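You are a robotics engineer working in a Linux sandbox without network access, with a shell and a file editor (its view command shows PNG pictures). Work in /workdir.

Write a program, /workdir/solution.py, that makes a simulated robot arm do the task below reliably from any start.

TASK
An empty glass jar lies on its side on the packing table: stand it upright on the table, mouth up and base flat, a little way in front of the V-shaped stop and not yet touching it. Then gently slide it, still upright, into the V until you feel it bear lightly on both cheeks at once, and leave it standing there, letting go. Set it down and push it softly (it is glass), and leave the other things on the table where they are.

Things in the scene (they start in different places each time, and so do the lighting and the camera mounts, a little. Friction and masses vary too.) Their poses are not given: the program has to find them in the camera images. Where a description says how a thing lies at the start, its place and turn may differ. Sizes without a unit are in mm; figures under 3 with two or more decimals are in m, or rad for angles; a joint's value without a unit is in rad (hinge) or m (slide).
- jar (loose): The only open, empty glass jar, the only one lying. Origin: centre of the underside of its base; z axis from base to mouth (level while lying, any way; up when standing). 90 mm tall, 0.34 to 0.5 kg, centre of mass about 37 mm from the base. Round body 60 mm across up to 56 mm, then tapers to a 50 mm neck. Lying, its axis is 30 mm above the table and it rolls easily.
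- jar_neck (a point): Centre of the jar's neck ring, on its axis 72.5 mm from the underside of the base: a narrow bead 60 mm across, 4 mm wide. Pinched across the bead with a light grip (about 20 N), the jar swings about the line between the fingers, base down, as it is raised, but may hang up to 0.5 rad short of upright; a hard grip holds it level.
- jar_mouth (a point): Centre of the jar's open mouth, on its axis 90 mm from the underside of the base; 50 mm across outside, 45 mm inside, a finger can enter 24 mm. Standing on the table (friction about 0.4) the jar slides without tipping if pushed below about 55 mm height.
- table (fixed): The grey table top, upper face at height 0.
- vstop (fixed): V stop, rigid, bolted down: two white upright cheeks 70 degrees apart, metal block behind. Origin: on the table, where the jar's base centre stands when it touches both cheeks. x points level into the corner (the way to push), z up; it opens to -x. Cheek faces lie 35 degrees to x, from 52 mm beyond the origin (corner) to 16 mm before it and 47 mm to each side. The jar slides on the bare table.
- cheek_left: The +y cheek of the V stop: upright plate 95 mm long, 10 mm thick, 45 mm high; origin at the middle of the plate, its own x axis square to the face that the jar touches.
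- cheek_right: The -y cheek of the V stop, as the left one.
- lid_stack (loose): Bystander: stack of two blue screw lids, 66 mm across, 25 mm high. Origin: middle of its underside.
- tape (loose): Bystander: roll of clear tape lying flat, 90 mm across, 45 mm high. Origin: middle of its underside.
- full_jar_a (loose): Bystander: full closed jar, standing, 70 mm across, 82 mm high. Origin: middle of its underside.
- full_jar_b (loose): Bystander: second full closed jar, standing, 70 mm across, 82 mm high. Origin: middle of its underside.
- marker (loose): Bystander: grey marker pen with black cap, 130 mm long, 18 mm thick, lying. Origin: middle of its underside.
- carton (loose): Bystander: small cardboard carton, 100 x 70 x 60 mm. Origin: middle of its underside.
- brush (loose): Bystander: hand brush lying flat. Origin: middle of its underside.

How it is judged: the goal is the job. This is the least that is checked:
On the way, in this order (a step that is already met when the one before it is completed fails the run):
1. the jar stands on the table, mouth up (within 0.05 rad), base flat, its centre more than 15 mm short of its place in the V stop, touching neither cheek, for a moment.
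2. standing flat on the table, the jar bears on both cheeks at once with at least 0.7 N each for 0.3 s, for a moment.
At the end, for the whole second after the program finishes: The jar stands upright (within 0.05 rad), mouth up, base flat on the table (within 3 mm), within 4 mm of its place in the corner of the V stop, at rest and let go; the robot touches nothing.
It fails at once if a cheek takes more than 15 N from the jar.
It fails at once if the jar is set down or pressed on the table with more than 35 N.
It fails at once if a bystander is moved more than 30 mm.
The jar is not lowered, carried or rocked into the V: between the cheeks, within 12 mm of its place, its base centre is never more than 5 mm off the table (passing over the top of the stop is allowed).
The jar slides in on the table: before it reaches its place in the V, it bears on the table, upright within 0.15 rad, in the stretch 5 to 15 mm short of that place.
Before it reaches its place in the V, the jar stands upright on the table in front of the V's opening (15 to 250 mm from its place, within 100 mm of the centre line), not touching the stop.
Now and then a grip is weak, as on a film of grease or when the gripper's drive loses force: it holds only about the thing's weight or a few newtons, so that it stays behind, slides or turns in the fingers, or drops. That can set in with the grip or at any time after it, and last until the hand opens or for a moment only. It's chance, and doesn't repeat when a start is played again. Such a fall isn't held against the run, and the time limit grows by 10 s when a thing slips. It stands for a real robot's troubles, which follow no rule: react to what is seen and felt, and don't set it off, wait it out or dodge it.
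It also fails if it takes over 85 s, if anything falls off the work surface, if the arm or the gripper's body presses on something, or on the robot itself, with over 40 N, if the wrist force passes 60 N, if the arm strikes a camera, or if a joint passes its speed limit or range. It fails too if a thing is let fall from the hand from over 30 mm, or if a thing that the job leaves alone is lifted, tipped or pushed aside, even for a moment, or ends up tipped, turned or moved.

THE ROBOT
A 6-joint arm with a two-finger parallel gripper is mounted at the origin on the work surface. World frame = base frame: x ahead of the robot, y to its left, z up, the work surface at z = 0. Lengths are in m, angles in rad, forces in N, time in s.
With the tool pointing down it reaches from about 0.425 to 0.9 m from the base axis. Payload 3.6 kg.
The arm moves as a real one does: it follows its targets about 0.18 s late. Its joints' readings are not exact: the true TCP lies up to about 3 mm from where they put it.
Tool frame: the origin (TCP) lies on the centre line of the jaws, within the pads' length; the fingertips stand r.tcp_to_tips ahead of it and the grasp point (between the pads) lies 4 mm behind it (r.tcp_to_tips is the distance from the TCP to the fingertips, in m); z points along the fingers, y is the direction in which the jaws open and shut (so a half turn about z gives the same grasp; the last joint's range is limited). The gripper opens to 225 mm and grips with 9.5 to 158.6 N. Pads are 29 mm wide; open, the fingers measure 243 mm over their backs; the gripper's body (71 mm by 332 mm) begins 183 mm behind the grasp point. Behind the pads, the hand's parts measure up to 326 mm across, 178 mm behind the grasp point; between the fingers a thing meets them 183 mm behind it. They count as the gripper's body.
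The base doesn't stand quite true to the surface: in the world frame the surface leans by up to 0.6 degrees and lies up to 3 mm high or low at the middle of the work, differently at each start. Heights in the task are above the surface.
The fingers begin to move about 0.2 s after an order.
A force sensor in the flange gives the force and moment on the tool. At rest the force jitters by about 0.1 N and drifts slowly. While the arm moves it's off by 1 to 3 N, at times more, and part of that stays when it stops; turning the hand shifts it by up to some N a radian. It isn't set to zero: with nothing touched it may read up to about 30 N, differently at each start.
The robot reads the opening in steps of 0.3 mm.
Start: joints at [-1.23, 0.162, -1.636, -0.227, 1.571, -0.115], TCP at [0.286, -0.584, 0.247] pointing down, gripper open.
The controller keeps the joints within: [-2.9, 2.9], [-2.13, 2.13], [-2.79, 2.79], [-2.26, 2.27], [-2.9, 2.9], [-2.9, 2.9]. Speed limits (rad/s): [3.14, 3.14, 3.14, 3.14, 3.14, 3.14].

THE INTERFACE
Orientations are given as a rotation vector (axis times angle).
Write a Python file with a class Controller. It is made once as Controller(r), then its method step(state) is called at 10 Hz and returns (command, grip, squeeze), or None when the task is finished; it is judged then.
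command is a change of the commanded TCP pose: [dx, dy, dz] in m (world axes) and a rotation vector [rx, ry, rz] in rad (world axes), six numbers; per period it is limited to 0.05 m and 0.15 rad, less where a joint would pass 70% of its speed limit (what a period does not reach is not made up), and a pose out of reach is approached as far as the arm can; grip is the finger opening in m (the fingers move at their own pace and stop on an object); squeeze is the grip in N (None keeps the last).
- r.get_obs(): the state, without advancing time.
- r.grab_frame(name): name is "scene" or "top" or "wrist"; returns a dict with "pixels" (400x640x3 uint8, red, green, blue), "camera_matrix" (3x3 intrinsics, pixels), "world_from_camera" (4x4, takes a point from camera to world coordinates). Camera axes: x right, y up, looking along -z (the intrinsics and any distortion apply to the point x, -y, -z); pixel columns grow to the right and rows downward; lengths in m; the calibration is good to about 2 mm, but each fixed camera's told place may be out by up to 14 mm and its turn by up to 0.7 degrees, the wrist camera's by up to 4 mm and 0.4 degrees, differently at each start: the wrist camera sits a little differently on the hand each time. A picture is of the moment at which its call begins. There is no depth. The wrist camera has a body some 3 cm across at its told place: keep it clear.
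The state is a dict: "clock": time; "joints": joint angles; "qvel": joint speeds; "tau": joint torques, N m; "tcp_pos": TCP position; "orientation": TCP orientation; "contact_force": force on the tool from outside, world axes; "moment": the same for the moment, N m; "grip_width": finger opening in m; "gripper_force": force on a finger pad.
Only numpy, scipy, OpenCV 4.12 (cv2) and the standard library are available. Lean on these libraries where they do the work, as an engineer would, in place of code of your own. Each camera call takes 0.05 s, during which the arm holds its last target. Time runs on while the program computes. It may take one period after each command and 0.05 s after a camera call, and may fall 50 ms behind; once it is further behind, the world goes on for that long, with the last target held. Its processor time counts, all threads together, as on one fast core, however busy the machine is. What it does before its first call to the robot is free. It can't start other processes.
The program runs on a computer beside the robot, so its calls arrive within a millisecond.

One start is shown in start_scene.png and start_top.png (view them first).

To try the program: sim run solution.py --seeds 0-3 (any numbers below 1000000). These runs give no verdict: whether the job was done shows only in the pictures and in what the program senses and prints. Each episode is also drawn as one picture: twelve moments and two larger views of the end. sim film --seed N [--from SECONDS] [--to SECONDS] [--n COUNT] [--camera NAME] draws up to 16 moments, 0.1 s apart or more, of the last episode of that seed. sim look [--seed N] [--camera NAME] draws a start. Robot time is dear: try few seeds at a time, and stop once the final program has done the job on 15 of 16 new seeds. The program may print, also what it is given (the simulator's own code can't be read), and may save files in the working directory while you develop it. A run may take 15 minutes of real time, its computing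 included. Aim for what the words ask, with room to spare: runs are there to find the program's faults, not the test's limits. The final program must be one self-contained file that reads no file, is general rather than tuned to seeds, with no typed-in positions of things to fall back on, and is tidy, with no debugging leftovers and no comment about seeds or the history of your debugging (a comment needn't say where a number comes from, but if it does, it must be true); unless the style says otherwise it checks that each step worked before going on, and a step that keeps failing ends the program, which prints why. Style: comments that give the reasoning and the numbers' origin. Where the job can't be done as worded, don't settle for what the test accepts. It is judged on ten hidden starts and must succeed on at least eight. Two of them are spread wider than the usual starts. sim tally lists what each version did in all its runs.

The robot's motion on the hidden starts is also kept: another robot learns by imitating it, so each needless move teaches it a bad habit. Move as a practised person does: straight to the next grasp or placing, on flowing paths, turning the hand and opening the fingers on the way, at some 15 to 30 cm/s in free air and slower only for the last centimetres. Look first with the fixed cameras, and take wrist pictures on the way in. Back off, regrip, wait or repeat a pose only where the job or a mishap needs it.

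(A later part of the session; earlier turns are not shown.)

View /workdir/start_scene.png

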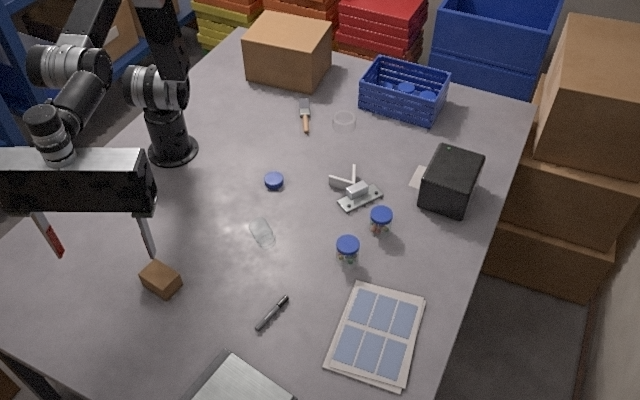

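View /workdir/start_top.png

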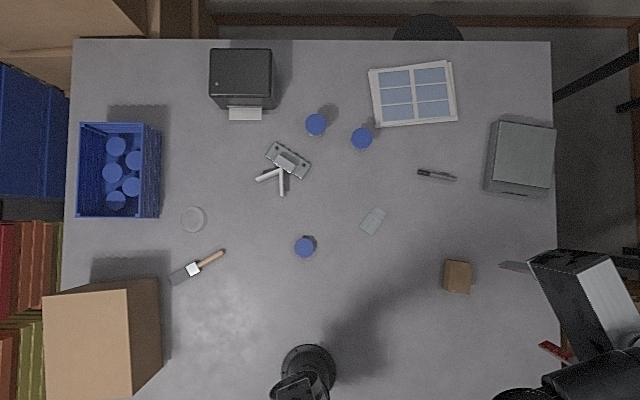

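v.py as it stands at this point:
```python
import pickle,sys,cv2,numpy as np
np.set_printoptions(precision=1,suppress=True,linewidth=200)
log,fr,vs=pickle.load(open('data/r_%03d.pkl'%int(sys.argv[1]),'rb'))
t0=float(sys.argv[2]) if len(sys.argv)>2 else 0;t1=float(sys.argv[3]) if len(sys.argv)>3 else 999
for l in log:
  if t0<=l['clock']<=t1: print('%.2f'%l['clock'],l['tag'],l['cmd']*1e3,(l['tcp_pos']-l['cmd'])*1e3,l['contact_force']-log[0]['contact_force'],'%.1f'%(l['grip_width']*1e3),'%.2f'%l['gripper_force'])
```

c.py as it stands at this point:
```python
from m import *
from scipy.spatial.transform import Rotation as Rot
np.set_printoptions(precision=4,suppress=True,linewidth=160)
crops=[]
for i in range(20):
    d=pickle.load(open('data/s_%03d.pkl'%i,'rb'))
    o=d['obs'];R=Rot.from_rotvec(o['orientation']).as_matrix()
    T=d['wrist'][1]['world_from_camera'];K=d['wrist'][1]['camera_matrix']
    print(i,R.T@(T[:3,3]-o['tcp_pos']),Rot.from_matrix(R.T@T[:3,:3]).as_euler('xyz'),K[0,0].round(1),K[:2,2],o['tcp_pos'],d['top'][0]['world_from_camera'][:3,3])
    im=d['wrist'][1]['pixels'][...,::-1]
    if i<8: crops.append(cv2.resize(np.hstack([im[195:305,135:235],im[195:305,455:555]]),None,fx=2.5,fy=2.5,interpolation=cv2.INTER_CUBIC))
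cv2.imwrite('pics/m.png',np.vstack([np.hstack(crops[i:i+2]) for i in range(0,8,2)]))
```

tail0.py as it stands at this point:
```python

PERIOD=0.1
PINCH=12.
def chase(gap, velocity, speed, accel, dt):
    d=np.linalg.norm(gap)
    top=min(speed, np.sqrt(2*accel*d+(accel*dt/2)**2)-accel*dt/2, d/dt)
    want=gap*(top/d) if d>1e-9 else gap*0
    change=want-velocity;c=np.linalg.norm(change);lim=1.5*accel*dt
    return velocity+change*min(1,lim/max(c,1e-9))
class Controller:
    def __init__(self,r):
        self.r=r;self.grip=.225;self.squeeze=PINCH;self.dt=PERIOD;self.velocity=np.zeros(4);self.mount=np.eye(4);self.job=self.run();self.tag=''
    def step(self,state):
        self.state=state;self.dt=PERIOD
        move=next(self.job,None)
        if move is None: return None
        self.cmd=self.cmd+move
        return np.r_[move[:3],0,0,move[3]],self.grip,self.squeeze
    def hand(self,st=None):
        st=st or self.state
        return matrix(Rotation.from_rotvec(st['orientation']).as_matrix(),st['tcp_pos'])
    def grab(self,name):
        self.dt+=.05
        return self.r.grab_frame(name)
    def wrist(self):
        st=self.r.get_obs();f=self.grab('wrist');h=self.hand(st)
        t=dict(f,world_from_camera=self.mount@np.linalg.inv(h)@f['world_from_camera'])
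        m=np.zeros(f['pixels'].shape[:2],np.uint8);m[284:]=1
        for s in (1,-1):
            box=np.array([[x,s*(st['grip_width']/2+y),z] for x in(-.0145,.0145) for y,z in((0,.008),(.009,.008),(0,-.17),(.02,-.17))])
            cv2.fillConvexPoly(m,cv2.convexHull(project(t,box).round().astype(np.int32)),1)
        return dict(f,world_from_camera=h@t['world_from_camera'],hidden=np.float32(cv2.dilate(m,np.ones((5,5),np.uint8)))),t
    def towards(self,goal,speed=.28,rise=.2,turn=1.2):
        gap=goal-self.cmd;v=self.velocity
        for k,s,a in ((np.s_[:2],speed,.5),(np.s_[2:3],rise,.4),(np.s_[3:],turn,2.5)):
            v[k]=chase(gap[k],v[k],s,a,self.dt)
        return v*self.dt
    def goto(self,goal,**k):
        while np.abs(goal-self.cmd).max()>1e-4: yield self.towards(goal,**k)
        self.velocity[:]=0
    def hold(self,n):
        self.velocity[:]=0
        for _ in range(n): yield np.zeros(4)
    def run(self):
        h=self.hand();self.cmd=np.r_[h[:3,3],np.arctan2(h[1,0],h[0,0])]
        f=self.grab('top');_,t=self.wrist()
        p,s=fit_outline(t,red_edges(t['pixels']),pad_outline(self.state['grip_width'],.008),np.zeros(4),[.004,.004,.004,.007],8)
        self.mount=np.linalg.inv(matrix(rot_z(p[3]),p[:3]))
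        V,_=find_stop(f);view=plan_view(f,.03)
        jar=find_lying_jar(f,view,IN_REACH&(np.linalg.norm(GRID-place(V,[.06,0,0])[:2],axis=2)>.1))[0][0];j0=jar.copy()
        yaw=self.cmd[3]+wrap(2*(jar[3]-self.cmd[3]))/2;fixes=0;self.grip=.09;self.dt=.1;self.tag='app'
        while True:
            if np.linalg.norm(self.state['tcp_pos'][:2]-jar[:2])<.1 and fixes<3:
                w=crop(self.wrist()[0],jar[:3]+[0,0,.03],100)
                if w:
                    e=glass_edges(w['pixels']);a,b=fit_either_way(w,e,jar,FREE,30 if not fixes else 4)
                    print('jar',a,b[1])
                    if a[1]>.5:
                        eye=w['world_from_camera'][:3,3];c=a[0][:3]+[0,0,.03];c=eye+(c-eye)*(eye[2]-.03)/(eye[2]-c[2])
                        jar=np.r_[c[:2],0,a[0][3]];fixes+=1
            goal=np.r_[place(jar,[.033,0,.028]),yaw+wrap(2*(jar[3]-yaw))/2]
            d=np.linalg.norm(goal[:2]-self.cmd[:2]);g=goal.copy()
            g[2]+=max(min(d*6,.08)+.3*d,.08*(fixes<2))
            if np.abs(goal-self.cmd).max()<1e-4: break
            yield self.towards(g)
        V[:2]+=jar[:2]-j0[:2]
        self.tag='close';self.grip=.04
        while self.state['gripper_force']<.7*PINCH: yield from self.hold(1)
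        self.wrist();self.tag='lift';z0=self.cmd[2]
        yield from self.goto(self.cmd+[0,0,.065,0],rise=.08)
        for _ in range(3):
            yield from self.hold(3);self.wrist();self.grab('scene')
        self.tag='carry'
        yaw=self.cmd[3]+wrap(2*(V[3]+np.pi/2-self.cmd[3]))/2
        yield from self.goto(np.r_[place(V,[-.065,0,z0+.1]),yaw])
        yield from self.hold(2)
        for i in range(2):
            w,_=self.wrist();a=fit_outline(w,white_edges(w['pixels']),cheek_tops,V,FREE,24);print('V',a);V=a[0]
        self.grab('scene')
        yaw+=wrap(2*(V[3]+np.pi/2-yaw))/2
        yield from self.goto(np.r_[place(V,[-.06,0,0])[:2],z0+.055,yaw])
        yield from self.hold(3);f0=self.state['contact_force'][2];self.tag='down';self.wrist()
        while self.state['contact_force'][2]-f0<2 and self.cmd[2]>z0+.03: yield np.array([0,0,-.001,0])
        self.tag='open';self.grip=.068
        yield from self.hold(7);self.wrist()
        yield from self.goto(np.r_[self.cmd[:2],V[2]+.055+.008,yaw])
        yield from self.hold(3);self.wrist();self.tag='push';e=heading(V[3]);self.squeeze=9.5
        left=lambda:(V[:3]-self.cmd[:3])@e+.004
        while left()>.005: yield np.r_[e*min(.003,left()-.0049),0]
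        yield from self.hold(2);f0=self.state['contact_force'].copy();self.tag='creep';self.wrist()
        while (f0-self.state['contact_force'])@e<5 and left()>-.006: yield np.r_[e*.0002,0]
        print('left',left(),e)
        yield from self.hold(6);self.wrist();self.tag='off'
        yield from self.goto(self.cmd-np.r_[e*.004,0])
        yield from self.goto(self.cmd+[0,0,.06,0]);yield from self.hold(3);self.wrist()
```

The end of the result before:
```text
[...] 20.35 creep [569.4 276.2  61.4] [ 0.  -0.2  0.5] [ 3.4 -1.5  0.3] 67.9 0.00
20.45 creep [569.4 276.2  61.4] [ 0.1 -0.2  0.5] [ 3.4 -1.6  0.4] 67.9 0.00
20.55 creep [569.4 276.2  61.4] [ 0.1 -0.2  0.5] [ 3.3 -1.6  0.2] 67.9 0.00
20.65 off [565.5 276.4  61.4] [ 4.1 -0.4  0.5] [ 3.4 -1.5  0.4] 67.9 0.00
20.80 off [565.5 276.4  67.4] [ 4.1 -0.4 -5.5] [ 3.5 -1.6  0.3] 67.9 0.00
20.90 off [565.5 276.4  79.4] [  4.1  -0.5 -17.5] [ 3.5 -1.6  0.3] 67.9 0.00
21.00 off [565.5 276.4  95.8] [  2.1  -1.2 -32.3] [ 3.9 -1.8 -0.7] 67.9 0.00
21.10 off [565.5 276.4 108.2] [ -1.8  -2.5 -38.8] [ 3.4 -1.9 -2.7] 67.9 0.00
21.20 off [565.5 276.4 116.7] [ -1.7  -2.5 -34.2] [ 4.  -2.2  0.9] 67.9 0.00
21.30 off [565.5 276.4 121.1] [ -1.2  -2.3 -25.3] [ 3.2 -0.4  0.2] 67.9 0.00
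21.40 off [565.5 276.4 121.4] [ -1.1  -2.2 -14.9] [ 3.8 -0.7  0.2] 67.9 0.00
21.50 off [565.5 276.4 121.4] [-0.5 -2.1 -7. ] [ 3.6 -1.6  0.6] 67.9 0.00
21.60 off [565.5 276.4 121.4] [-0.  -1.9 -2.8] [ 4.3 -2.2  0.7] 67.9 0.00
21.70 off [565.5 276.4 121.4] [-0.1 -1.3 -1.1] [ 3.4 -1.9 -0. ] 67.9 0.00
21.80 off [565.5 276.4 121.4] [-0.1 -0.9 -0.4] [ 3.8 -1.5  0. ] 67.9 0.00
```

```bash
cd /workdir; python3 v.py 0 0 3.1; cat > w.py <<'E'
import pickle,sys,cv2,numpy as np
log,fr,vs=pickle.load(open('data/r_%03d.pkl'%int(sys.argv[1]),'rb'))
fr=[f for f in fr[2:] if f['cam']=='wrist'];r=[]
for f in fr[:24]:
    a=f['pixels'][110:310,220:470,::-1].astype('f4');a=np.clip((a-np.median(a))*2+120,0,255).astype('u1')
    a=cv2.resize(a,None,fx=1.9,fy=1.9,interpolation=cv2.INTER_CUBIC);cv2.putText(a,'%.2f %s'%(f['obs']['clock'],f['tag']),(5,20),0,.6,(0,255,255),2);r.append(a)
while len(r)%4:r.append(r[0]*0)
cv2.imwrite('pics/m.png',np.vstack([np.hstack(r[i:i+4]) for i in range(0,len(r),4)]))
E
python3 w.py 0
```

View /workdir/pics/m.png

```text
0.00 app [ 290.3 -577.2  240.1] [-4.2 -6.2  6. ] [0. 0. 0.] 224.9 0.00
0.30 app [ 298.8 -564.9  228.1] [-12.7 -18.5  18. ] [-0.  -0.1  0.5] 224.9 0.00
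0.40 app [ 311.5 -546.3  218.4] [-23.7 -34.3  24.1] [-2.7 -2.   2.7] 224.9 0.00
0.50 app [ 327.3 -523.2  209.8] [-33.5 -48.9  24.6] [-2.1 -1.8  1.5] 216.6 0.00
0.60 app [ 343.2 -500.1  201.3] [-39.3 -57.5  23.7] [-3.8 -1.9  0.2] 203.6 0.00
0.70 app [ 359.  -477.   192.8] [-41.6 -61.4  23.1] [-4.1 -0.9  0.4] 190.3 0.00
0.80 app [ 374.9 -453.9  184.3] [-42.3 -62.8  23. ] [-3.9 -0.  -0.8] 176.7 0.00
0.90 app [ 390.7 -430.9  175.9] [-42.4 -63.3  22.8] [-4.5 -1.4 -0.2] 163.2 0.00
1.00 app [ 406.5 -407.8  167.5] [-42.4 -63.5  22.8] [-3.5 -0.1 -0.8] 149.9 0.00
1.10 app [ 422.4 -384.7  159.1] [-42.3 -63.6  22.8] [-3.9 -0.4 -0.1] 136.3 0.00
1.20 app [ 438.2 -361.6  150.7] [-42.3 -63.6  22.7] [-2.8  1.  -0.3] 122.7 0.00
1.30 app [ 454.1 -338.5  142.3] [-42.3 -63.6  22.6] [-5.9 -0.7 -0.1] 109.1 0.00
1.40 app [ 467.8 -318.5  133.9] [-40.1 -60.6  23.3] [-4.1  1.6 -1.2] 95.8 0.00
1.50 app [ 478.5 -297.3  121.5] [-34.6 -59.5  29.9] [-3.5  1.5  1. ] 90.6 0.00
1.65 app [ 485.5 -284.1  113.2] [-22.7 -44.9  28.2] [-3.9 -0.   2.3] 90.0 0.00
1.80 app [ 487.6 -282.7   91.5] [-12.4 -24.1  38.4] [-4.9  0.4 -0.2] 90.0 0.00
1.95 app [ 487.6 -282.7   71.5] [-3.9 -9.2 48.2] [-2.   1.3  2.6] 90.0 0.00
2.05 app [ 487.6 -282.7   54.8] [-0.5 -5.1 51.7] [-1.7  0.8  2.1] 90.0 0.00
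2.15 app [ 487.6 -282.7   42. ] [ 0.7 -3.3 46.5] [-4.2  1.  -0.3] 90.0 0.00
2.25 app [ 487.6 -282.7   33.2] [ 1.  -2.6 37.6] [-3.1 -0.1  0.6] 90.0 0.00
2.35 app [ 487.6 -282.7   28.5] [ 1.  -2.2 27.5] [-3.5 -0.1 -1.2] 90.0 0.00
2.45 app [ 487.6 -282.7   28. ] [ 0.9 -2.1 16.6] [-3.8  0.6 -1. ] 90.0 0.00
2.55 close [ 487.6 -282.7   28. ] [ 0.9 -2.   9. ] [-3.7 -0.3 -0.6] 90.0 0.00
2.65 close [ 487.6 -282.7   28. ] [ 0.6 -1.4  4.5] [-3.3 -0.1 -0.3] 90.0 0.00
2.75 close [ 487.6 -282.7   28. ] [ 0.5 -1.   2.5] [-3.7  0.1 -0.3] 90.0 0.00
2.85 close [ 487.6 -282.7   28. ] [ 0.4 -0.7  1.5] [-3.6 -0.2  0.5] 81.7 0.00
2.95 close [ 487.6 -282.7   28. ] [ 0.3 -0.5  1. ] [-3.4  0.2  0.6] 68.7 0.00
3.05 lift [ 487.6 -282.7   40. ] [  0.3  -0.5 -11.1] [-2.9 -0.4  1.4] 59.3 12.00
```

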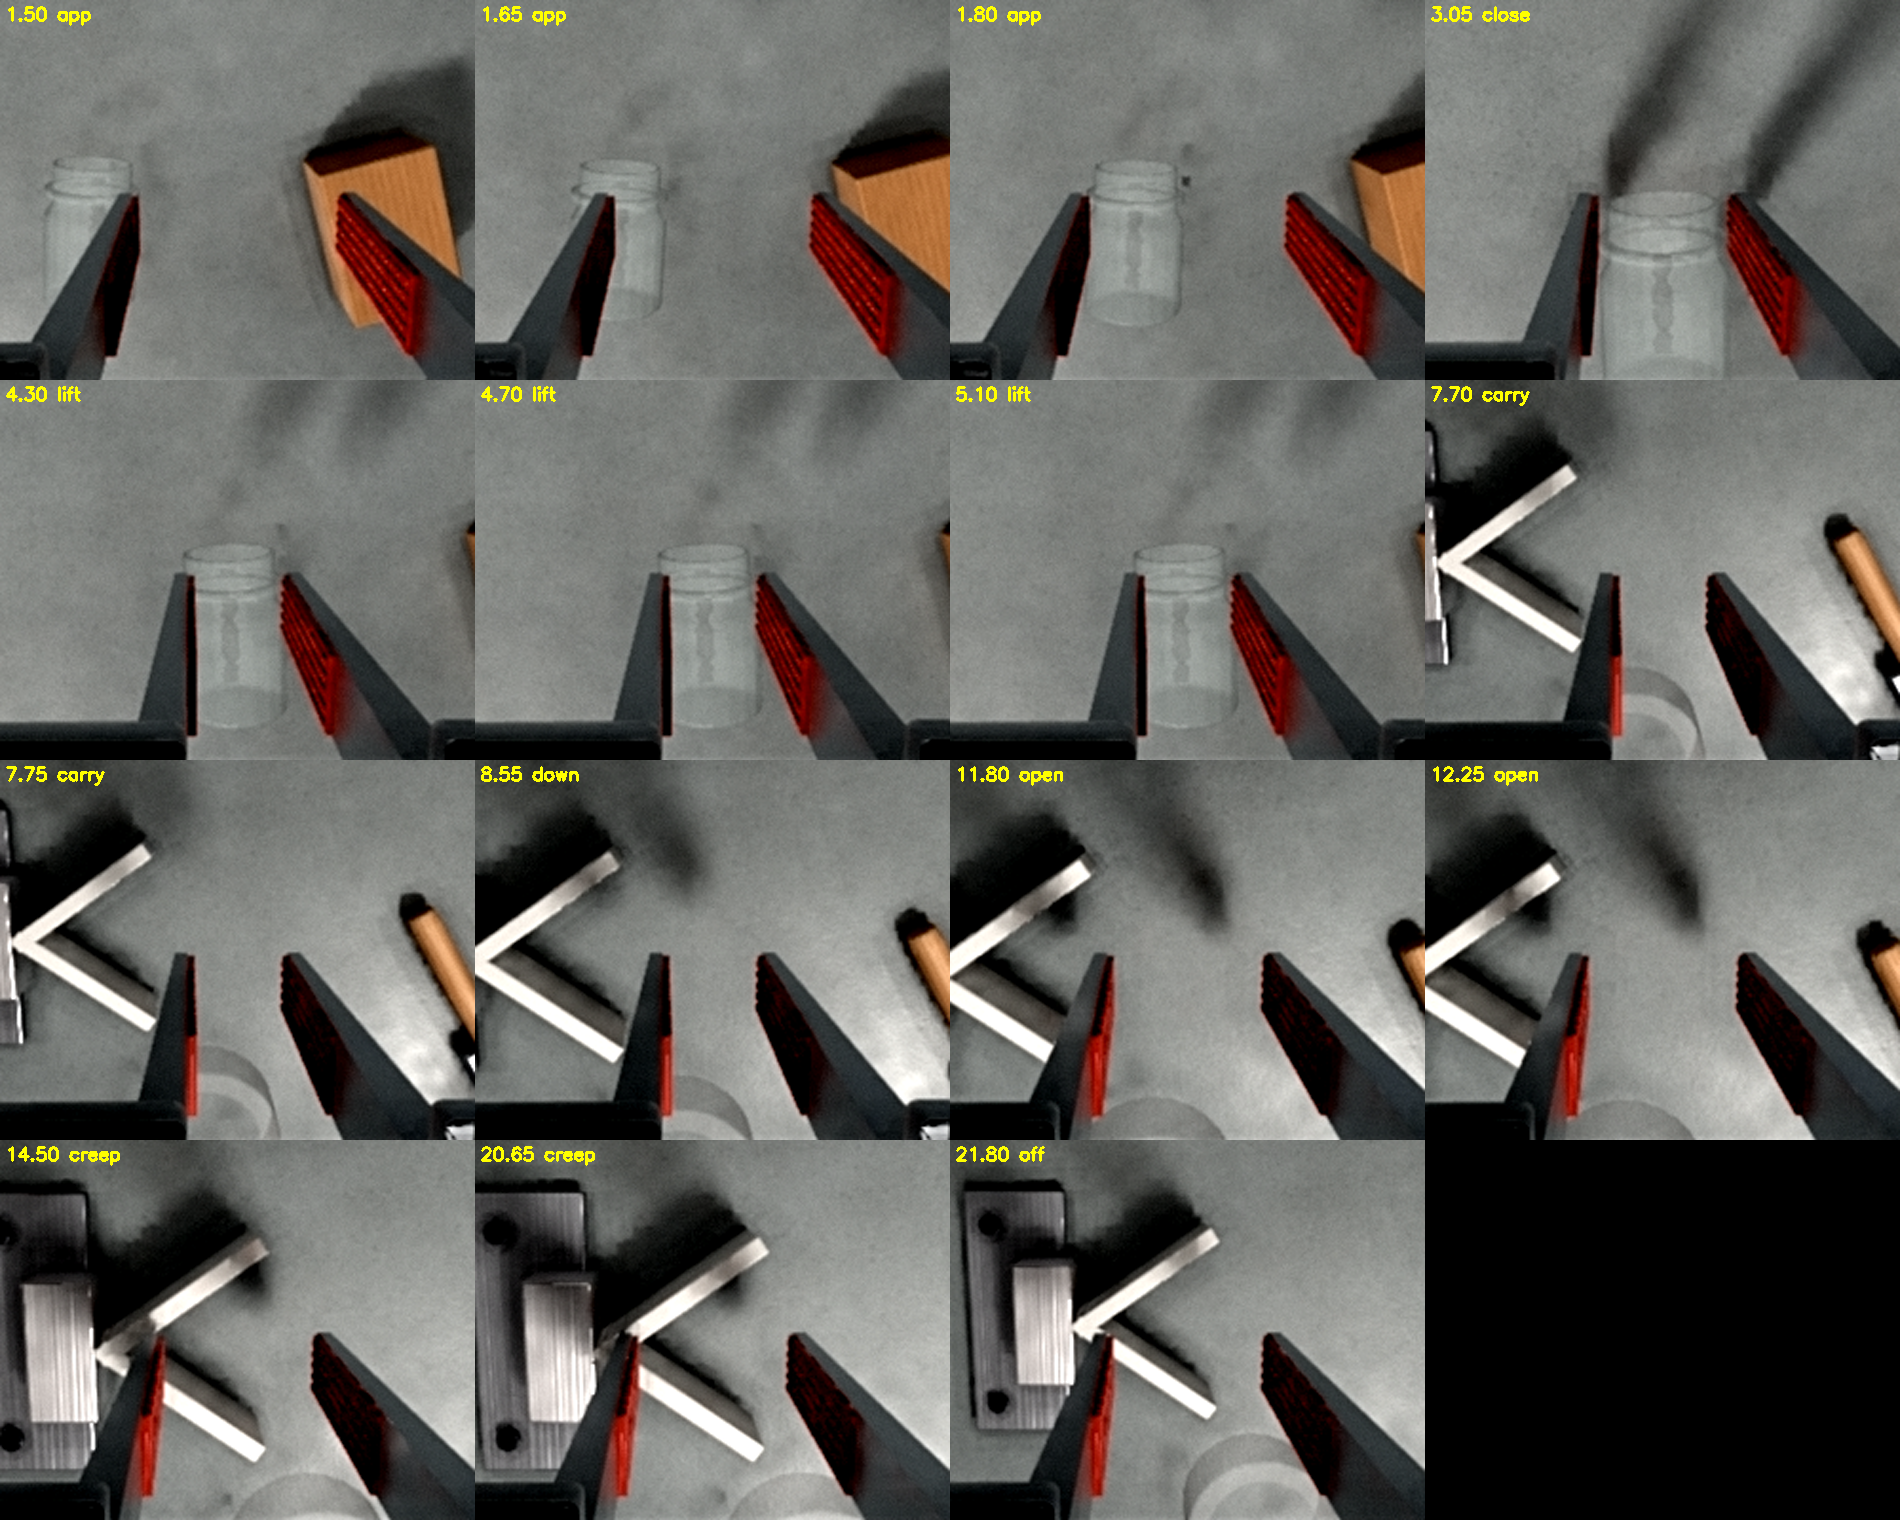

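```bash
cd /workdir; sed -i "s/        self.tag='carry'/        if self.state['gripper_force']<1: return\n        self.dt=.1;self.tag='carry'/; s/        self.grab('scene')\$/        self.grab('scene');self.dt=.1/; s/self.wrist();self.tag='lift'/self.wrist();self.dt=.1;self.tag='lift'/" tail0.py; cat head.py tail0.py dev.py > try.py; sim run try.py --seeds 0-0; python3 v.py 1 2.9; python3 w.py 1
```

View /workdir/pics/m.png

```text
seed 0: ran (17.12 s, 0.07 s of it while the program computed)
  peaks (forces smoothed over 0.04 s; joint_speed as a share of its limit): {'wrist_N': 20.51, 'joint_speed': 0.53}
  printed:
    jar (array([ 0.4564, -0.2635, -0.0086,  5.6506]), 0.5722383410943828) 0.40463446908607925
    jar (array([ 0.4599, -0.2611, -0.0015,  5.6315]), 0.5453923493131341) 0.4305592068555141
    jar (array([ 0.4593, -0.2609, -0.0091,  5.6309]), 0.6908537419813057) 0.4643505002416906
    V (array([ 0.5593,  0.2769, -0.0014, -0.0685]), 0.7879607081413269)
    V (array([ 0.5594,  0.2769, -0.0017, -0.0686]), 0.7885144948959351)
    left 0.0028999999999994573 [ 0.9976 -0.0685  0.    ]
    data/r_001.pkl
seed 0 drawn, picture: /workdir/pics/film_26_0.png
1 run
2.92 close [ 487.7 -282.7   28. ] [ 0.3 -0.5  1. ] [-3.1 -0.   0.4] 68.7 0.00
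3.02 lift [ 487.7 -282.7   34. ] [ 0.3 -0.5 -5.1] [-3.  -0.4  1.5] 59.3 12.00
3.17 lift [ 487.7 -282.7   42. ] [  0.3  -0.5 -13.2] [-2.4 -0.4  2.7] 59.3 12.00
3.27 lift [ 487.7 -282.7   50. ] [ -0.9   0.5 -21. ] [-1.  -2.  -1.1] 59.3 12.00
3.38 lift [ 487.7 -282.7   58. ] [ -4.1   2.9 -25.9] [-5.6  0.4 -5.5] 59.3 12.00
3.48 lift [ 487.7 -282.7   66. ] [ -3.    2.1 -25.1] [-4.3  0.7 -3.9] 59.3 12.00
3.58 lift [ 487.7 -282.7   74. ] [ -1.4   0.9 -23.2] [-3.9 -0.2 -3.3] 59.3 12.00
3.67 lift [ 487.7 -282.7   82. ] [ -0.7   0.3 -22.1] [-5.   0.  -3.3] 59.3 12.00
3.77 lift [ 487.7 -282.7   89.6] [ -0.3   0.  -21.1] [-4.1 -0.3 -3. ] 59.3 12.00
3.88 lift [ 487.7 -282.7   93. ] [ -0.1  -0.2 -16.2] [-3.8  0.8 -3.9] 59.3 12.00
3.98 lift [ 487.7 -282.7   93. ] [-0.1 -0.2 -8.7] [-3.7 -0.4 -5.2] 59.3 12.00
4.08 lift [ 487.7 -282.7   93. ] [ 0.5 -0.6 -2.8] [-2.3 -1.2 -2.6] 59.3 12.00
4.17 lift [ 487.7 -282.7   93. ] [ 0.1 -0.3 -0.7] [-3.9 -0.  -4.5] 59.3 12.00
4.28 lift [ 487.7 -282.7   93. ] [-0.1 -0.1 -0.2] [-3.7  0.1 -4.8] 59.3 12.00
4.47 lift [ 487.7 -282.7   93. ] [-0.1 -0.2  0.3] [-3.7  0.3 -5.4] 59.3 12.00
4.58 lift [ 487.7 -282.7   93. ] [-0.  -0.2  0.3] [-3.6 -0.1 -5.2] 59.3 12.00
4.67 lift [ 487.7 -282.7   93. ] [-0.  -0.2  0.3] [-3.8  0.  -5.3] 59.3 12.00
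4.88 lift [ 487.7 -282.7   93. ] [ 0.2 -0.1  0.5] [-3.7 -0.2 -5.1] 59.3 12.00
4.97 lift [ 487.7 -282.7   93. ] [0.2 0.  0.4] [-3.7 -0.2 -5.2] 59.3 12.00
5.08 carry [ 487.9 -275.2   99. ] [ 0.1 -7.4 -5.5] [-3.7 -0.2 -5.1] 59.3 12.00
5.28 carry [ 488.3 -260.2  111. ] [ -0.2 -21.9 -17.1] [-3.9 -2.2 -6.4] 59.3 12.00
5.38 carry [ 488.8 -237.7  120.8] [ -1.  -40.  -23.7] [-3.7 -2.3 -6.4] 59.3 12.00
5.47 carry [ 489.4 -209.7  126.7] [ -1.1 -57.5 -21.6] [-3.7 -2.9 -5. ] 59.3 11.99
5.58 carry [ 490.1 -181.7  128. ] [  0.6 -69.3 -11.8] [-4.4 -2.  -4.2] 59.3 11.99
5.67 carry [ 490.7 -153.7  128. ] [  4.1 -76.   -0.7] [ 0.3 -1.8 -0.7] 59.3 11.98
5.78 carry [ 491.4 -125.7  128. ] [  4.8 -77.5   3.9] [-0.4 -2.4 -3.1] 59.3 11.98
5.88 carry [492.  -97.7 128. ] [  4.7 -77.6   5.4] [ 0.8 -1.9 -3. ] 59.3 11.98
5.97 carry [492.7 -69.7 128. ] [  4.8 -77.4   5.9] [ 2.1 -1.9 -3.2] 59.3 11.98
6.08 carry [493.3 -41.8 128. ] [  4.8 -77.2   6. ] [ 1.9  0.6 -3.8] 59.3 11.98
6.17 carry [494.  -13.8 128. ] [  4.9 -76.9   6. ] [ 1.3 -2.  -2.1] 59.3 11.99
6.28 carry [494.6  14.2 128. ] [  5.  -76.7   6. ] [ 1.2 -2.  -4.4] 59.3 11.99
6.38 carry [495.3  42.2 128. ] [  5.  -76.4   6. ] [ 4.  -2.3 -5. ] 59.3 12.00
6.47 carry [495.9  70.2 128. ] [  5.  -76.1   6. ] [ 3.2 -2.2 -4.2] 59.3 12.00
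6.58 carry [496.5  98.2 128. ] [  3.9 -75.7   6. ] [ 2.9 -2.9 -4.5] 59.3 12.00
6.67 carry [497.2 126.2 128. ] [  1.  -75.4   4.9] [ 3.  -2.4 -5.1] 59.3 12.00
6.78 carry [497.8 154.2 128. ] [ -0.2 -75.3   4.4] [ 3.1 -2.7 -4.9] 59.3 12.00
6.88 carry [498.5 182.2 128. ] [ -0.6 -75.4   4.3] [ 4.6 -2.6 -2.7] 59.3 12.00
6.97 carry [499.1 210.2 128. ] [ -0.9 -75.4   4.2] [ 3.9 -2.2 -3.6] 59.3 12.00
7.08 carry [499.7 234.9 128. ] [ -0.9 -72.3   4.2] [ 3.6 -2.2 -3.4] 59.3 12.00
7.17 carry [500.2 254.6 128. ] [ -0.7 -64.2   4.4] [ 2.8 -0.7 -3.7] 59.3 12.00
7.28 carry [500.5 269.4 128. ] [ -0.1 -52.9   4.8] [ 3.4 -1.4 -5.4] 59.3 12.00
7.38 carry [500.7 279.1 128. ] [  0.6 -39.9   5.3] [ 4.4 -0.2 -4.5] 59.3 12.00
7.47 carry [500.8 283.7 128. ] [  1.  -26.4   5.4] [ 3.3  0.5 -3.6] 59.3 12.00
7.58 carry [500.8 283.7 128. ] [  0.8 -13.4   4.1] [ 4.3  0.2 -5.4] 59.3 12.00
7.67 carry [500.8 283.7 128. ] [ 0.5 -5.5  2.6] [ 3.  -0.2 -4.8] 59.3 12.00
7.78 carry [499.6 281.  122. ] [1.6 0.6 7.6] [ 3.8 -0.9 -4.6] 59.3 12.00
8.03 carry [499.6 281.  110. ] [ 1.4  2.1 18.5] [ 3.9 -2.  -4. ] 59.3 12.00
8.12 carry [499.6 281.   97.2] [ 2.1  2.4 29.7] [ 3.6 -1.6 -0.9] 59.3 12.00
8.22 carry [499.6 281.   88.3] [ 2.2  2.4 30.8] [ 3.3 -1.1 -2. ] 59.3 12.00
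8.32 carry [499.6 281.   83.5] [ 1.2  2.1 24. ] [ 3.6 -3.6 -4. ] 59.3 12.00
8.43 carry [499.6 281.   83. ] [ 0.9  1.9 14.3] [ 3.7 -2.  -4.7] 59.3 12.00
8.53 carry [499.6 281.   83. ] [0.4 1.7 6.9] [ 3.5 -1.  -5.9] 59.3 12.00
8.62 carry [499.6 281.   83. ] [-0.1  1.5  3. ] [ 3.  -1.5 -5.5] 59.3 12.00
8.72 carry [499.6 281.   83. ] [-0.   1.   1.6] [ 4.  -1.6 -4.2] 59.3 12.00
8.82 down [499.6 281.   82. ] [0.1 0.5 2.1] [ 3.6 -1.5 -4.6] 59.3 12.00
8.97 down [499.6 281.   81. ] [0.2 0.  2.7] [ 3.6 -2.  -3.8] 59.3 12.00
9.07 down [499.6 281.   80. ] [ 0.2 -0.1  3.1] [ 3.5 -1.9 -3.9] 59.3 12.00
9.18 down [499.6 281.   79. ] [ 0.1 -0.2  3.2] [ 3.5 -1.7 -4.1] 59.3 12.00
9.28 down [499.6 281.   78. ] [ 0.2 -0.2  3.2] [ 3.6 -1.5 -3.7] 59.3 12.00
9.38 down [499.6 281.   77. ] [ 0.1 -0.3  3.1] [ 3.9 -1.5 -4. ] 59.3 12.00
9.47 open [499.6 281.   77. ] [ 0.2 -0.2  2.2] [ 0.9 -3.6  3.2] 59.3 12.00
9.57 open [499.6 281.   77. ] [0.8 0.  2.1] [-2.4 -4.7 11.4] 59.3 12.00
9.68 open [499.6 281.   77. ] [1.1 0.2 2. ] [-3.7 -5.5 14. ] 59.3 11.99
9.78 open [499.6 281.   77. ] [ 0.6 -0.   1.2] [ 2.6 -1.7 -0.1] 65.9 0.54
9.88 open [499.6 281.   77. ] [ 0.5 -0.1  0.9] [ 3.5 -1.6  0.5] 67.9 0.00
9.97 open [499.6 281.   77. ] [ 0.5 -0.1  0.9] [ 3.5 -1.9  0.7] 67.9 0.00
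10.07 open [499.6 281.   77. ] [ 0.4 -0.1  0.8] [ 3.5 -2.   0.8] 67.9 0.00
10.18 open [499.6 281.   64.1] [ 0.5 -0.1 13.7] [ 3.8 -2.   0.8] 67.9 0.00
10.32 open [499.6 281.   61.3] [ 0.4 -0.1 15.4] [ 3.8 -1.9  2.8] 67.9 0.00
10.43 open [499.6 281.   61.3] [ 0.2 -0.2  9.3] [ 4.1 -1.5  0.4] 67.9 0.00
10.53 open [499.6 281.   61.3] [-0.4 -0.4  3.6] [ 3.5 -1.9 -0.3] 67.9 0.00
10.62 open [499.6 281.   61.3] [-0.2 -0.4  1.3] [ 3.9 -2.   0.3] 67.9 0.00
10.72 push [502.5 280.8  61.3] [-3.  -0.1  0.7] [ 3.7 -2.   0.6] 67.9 0.00
10.88 push [505.5 280.6  61.3] [-5.9  0.2  0.5] [ 3.6 -1.8  1.4] 67.9 0.00
10.97 push [508.5 280.4  61.3] [-9.  -0.4 -1. ] [ 3.8 -1.9  0.8] 67.9 0.00
11.07 push [511.5 280.2  61.3] [-11.   -1.   -2.3] [ 2.5 -1.8 -1.3] 67.9 0.00
11.18 push [514.5 280.   61.3] [-9.5 -0.3 -1.1] [ 0.4 -1.4 -1. ] 68.1 0.88
11.28 push [517.5 279.8  61.3] [-8.2  0.2  0. ] [ 1.  -1.5  0.1] 68.1 0.86
11.38 push [520.5 279.6  61.3] [-8.1  0.2  0.2] [ 1.3 -2.1 -0.5] 68.1 0.89
11.47 push [523.5 279.4  61.3] [-7.9  0.3  0.4] [ 1.7 -1.6 -1.6] 68.1 0.88
11.57 push [526.5 279.2  61.3] [-7.9  0.3  0.4] [ 1.6 -1.5 -0.3] 68.1 0.89
11.68 push [529.5 279.   61.3] [-7.9  0.3  0.5] [ 1.4 -2.2  0. ] 68.1 0.89
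11.78 push [532.5 278.8  61.3] [-7.9  0.4  0.5] [ 1.5 -1.9  0. ] 68.1 0.89
11.88 push [535.5 278.6  61.3] [-7.8  0.4  0.5] [ 1.1 -2.1 -0.7] 68.1 0.89
11.97 push [538.5 278.4  61.3] [-7.8  0.3  0.5] [ 1.9 -2.1 -0.6] 68.1 0.89
12.07 push [541.5 278.1  61.3] [-7.9  0.3  0.5] [ 1.7 -1.3 -0.6] 68.1 0.89
12.18 push [544.4 277.9  61.3] [-7.8  0.4  0.5] [ 1.6 -1.7 -0.8] 68.1 0.89
12.28 push [547.4 277.7  61.3] [-7.9  0.3  0.5] [ 1.1 -0.9 -0.5] 68.1 0.89
12.38 push [550.4 277.5  61.3] [-7.9  0.3  0.5] [ 1.2 -1.2 -0.7] 68.1 0.89
12.47 push [553.4 277.3  61.3] [-7.8  0.3  0.5] [ 1.1 -1.1  0.1] 68.1 0.89
12.57 push [556.4 277.1  61.3] [-7.8  0.3  0.5] [ 1.6 -0.9 -0.2] 68.1 0.89
12.68 push [558.5 277.   61.3] [-7.   0.3  0.5] [ 1.3 -1.7 -0.6] 68.1 0.89
12.78 push [558.5 277.   61.3] [-4.1  0.   0.4] [-3.2 -3.4  2.6] 68.1 3.75
12.88 push [558.5 277.   61.3] [-3.1 -0.6 -0.6] [-7.4 -5.4  2.1] 68.1 5.32
12.97 creep [558.7 277.   61.3] [-2.6 -0.8 -1. ] [-8.9 -6.5  2.9] 68.1 6.17
13.12 creep [558.9 276.9  61.3] [-2.5 -0.9 -1.2] [-10.1  -6.7   3.3] 68.1 6.60
13.22 creep [559.1 276.9  61.3] [-2.7 -0.9 -1.3] [-10.7  -7.1   3.4] 68.1 6.81
13.32 creep [559.3 276.9  61.3] [-2.7 -0.9 -1.3] [-11.1  -7.4   3.4] 68.1 7.03
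13.43 creep [559.5 276.9  61.3] [-2.9 -1.  -1.4] [-11.5  -7.2   3.8] 68.1 7.24
13.53 creep [559.7 276.9  61.3] [-2.9 -1.  -1.4] [-12.1  -7.5   4. ] 68.1 7.46
13.62 creep [559.9 276.9  61.3] [-3.  -1.  -1.5] [-12.6  -7.7   3.9] 68.1 7.68
13.72 creep [560.1 276.9  61.3] [-3.1 -1.  -1.6] [-13.3  -7.9   4.2] 68.1 7.90
13.82 creep [560.3 276.9  61.3] [-3.1 -1.1 -1.6] [-13.5  -8.    4.5] 68.1 8.12
13.93 creep [560.5 276.8  61.3] [-3.2 -1.1 -1.7] [-13.9  -8.3   4.9] 68.1 8.35
14.03 creep [560.5 276.8  61.3] [-3.1 -1.1 -1.7] [-14.6  -8.4   4.9] 68.1 8.59
14.12 creep [560.5 276.8  61.3] [-3.  -1.2 -1.8] [-14.9  -8.4   5.1] 68.1 8.79
14.22 creep [560.5 276.8  61.3] [-2.9 -1.1 -1.8] [-15.   -8.3   5.2] 68.1 8.88
14.32 creep [560.5 276.8  61.3] [-2.9 -1.2 -1.8] [-15.1  -8.4   5.4] 68.1 8.97
14.43 creep [560.5 276.8  61.3] [-2.9 -1.2 -1.8] [-15.3  -8.5   5.4] 68.1 9.01
14.53 creep [560.5 276.8  61.3] [-2.9 -1.1 -1.8] [-15.5  -8.5   5.7] 68.1 9.02
14.62 off [556.5 277.1  61.3] [ 1.1 -1.4 -1.8] [-15.4  -8.6   5.4] 68.1 9.02
14.78 off [556.5 277.1  67.3] [ 1.1 -1.5 -7.8] [-15.3  -8.5   5.4] 68.1 9.02
14.88 off [556.5 277.1  79.3] [  1.1  -1.4 -19.8] [-15.1  -8.4   5.8] 68.1 8.98
14.97 off [556.5 277.1  95.8] [  0.1  -1.8 -34.6] [ 1.9 -0.9 -3.2] 68.1 0.59
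15.07 off [556.5 277.1 108.2] [ -0.4  -1.9 -38.6] [ 2.8 -1.2 -1. ] 68.1 0.00
15.18 off [556.5 277.1 116.6] [  0.1  -1.8 -33.7] [ 2.8 -0.9 -0.2] 68.1 0.33
15.28 off [556.5 277.1 121.1] [  0.6  -1.6 -24.7] [ 4.  -1.7  0.3] 67.9 0.00
15.38 off [556.5 277.1 121.3] [  0.8  -1.5 -14.2] [ 4.4 -2.4  1. ] 67.9 0.00
15.47 off [556.5 277.1 121.3] [ 0.7 -1.6 -6.6] [ 3.6 -1.8  1.1] 67.9 0.00
15.57 off [556.5 277.1 121.3] [ 0.8 -1.6 -2.6] [ 3.6 -2.4  0.9] 67.9 0.00
15.68 off [556.5 277.1 121.3] [ 0.6 -1.6 -1. ] [ 4.4 -1.7 -0. ] 67.9 0.00
15.78 off [556.5 277.1 121.3] [ 0.4 -1.4 -0.3] [ 4.  -1.4 -0.3] 67.9 0.00
```

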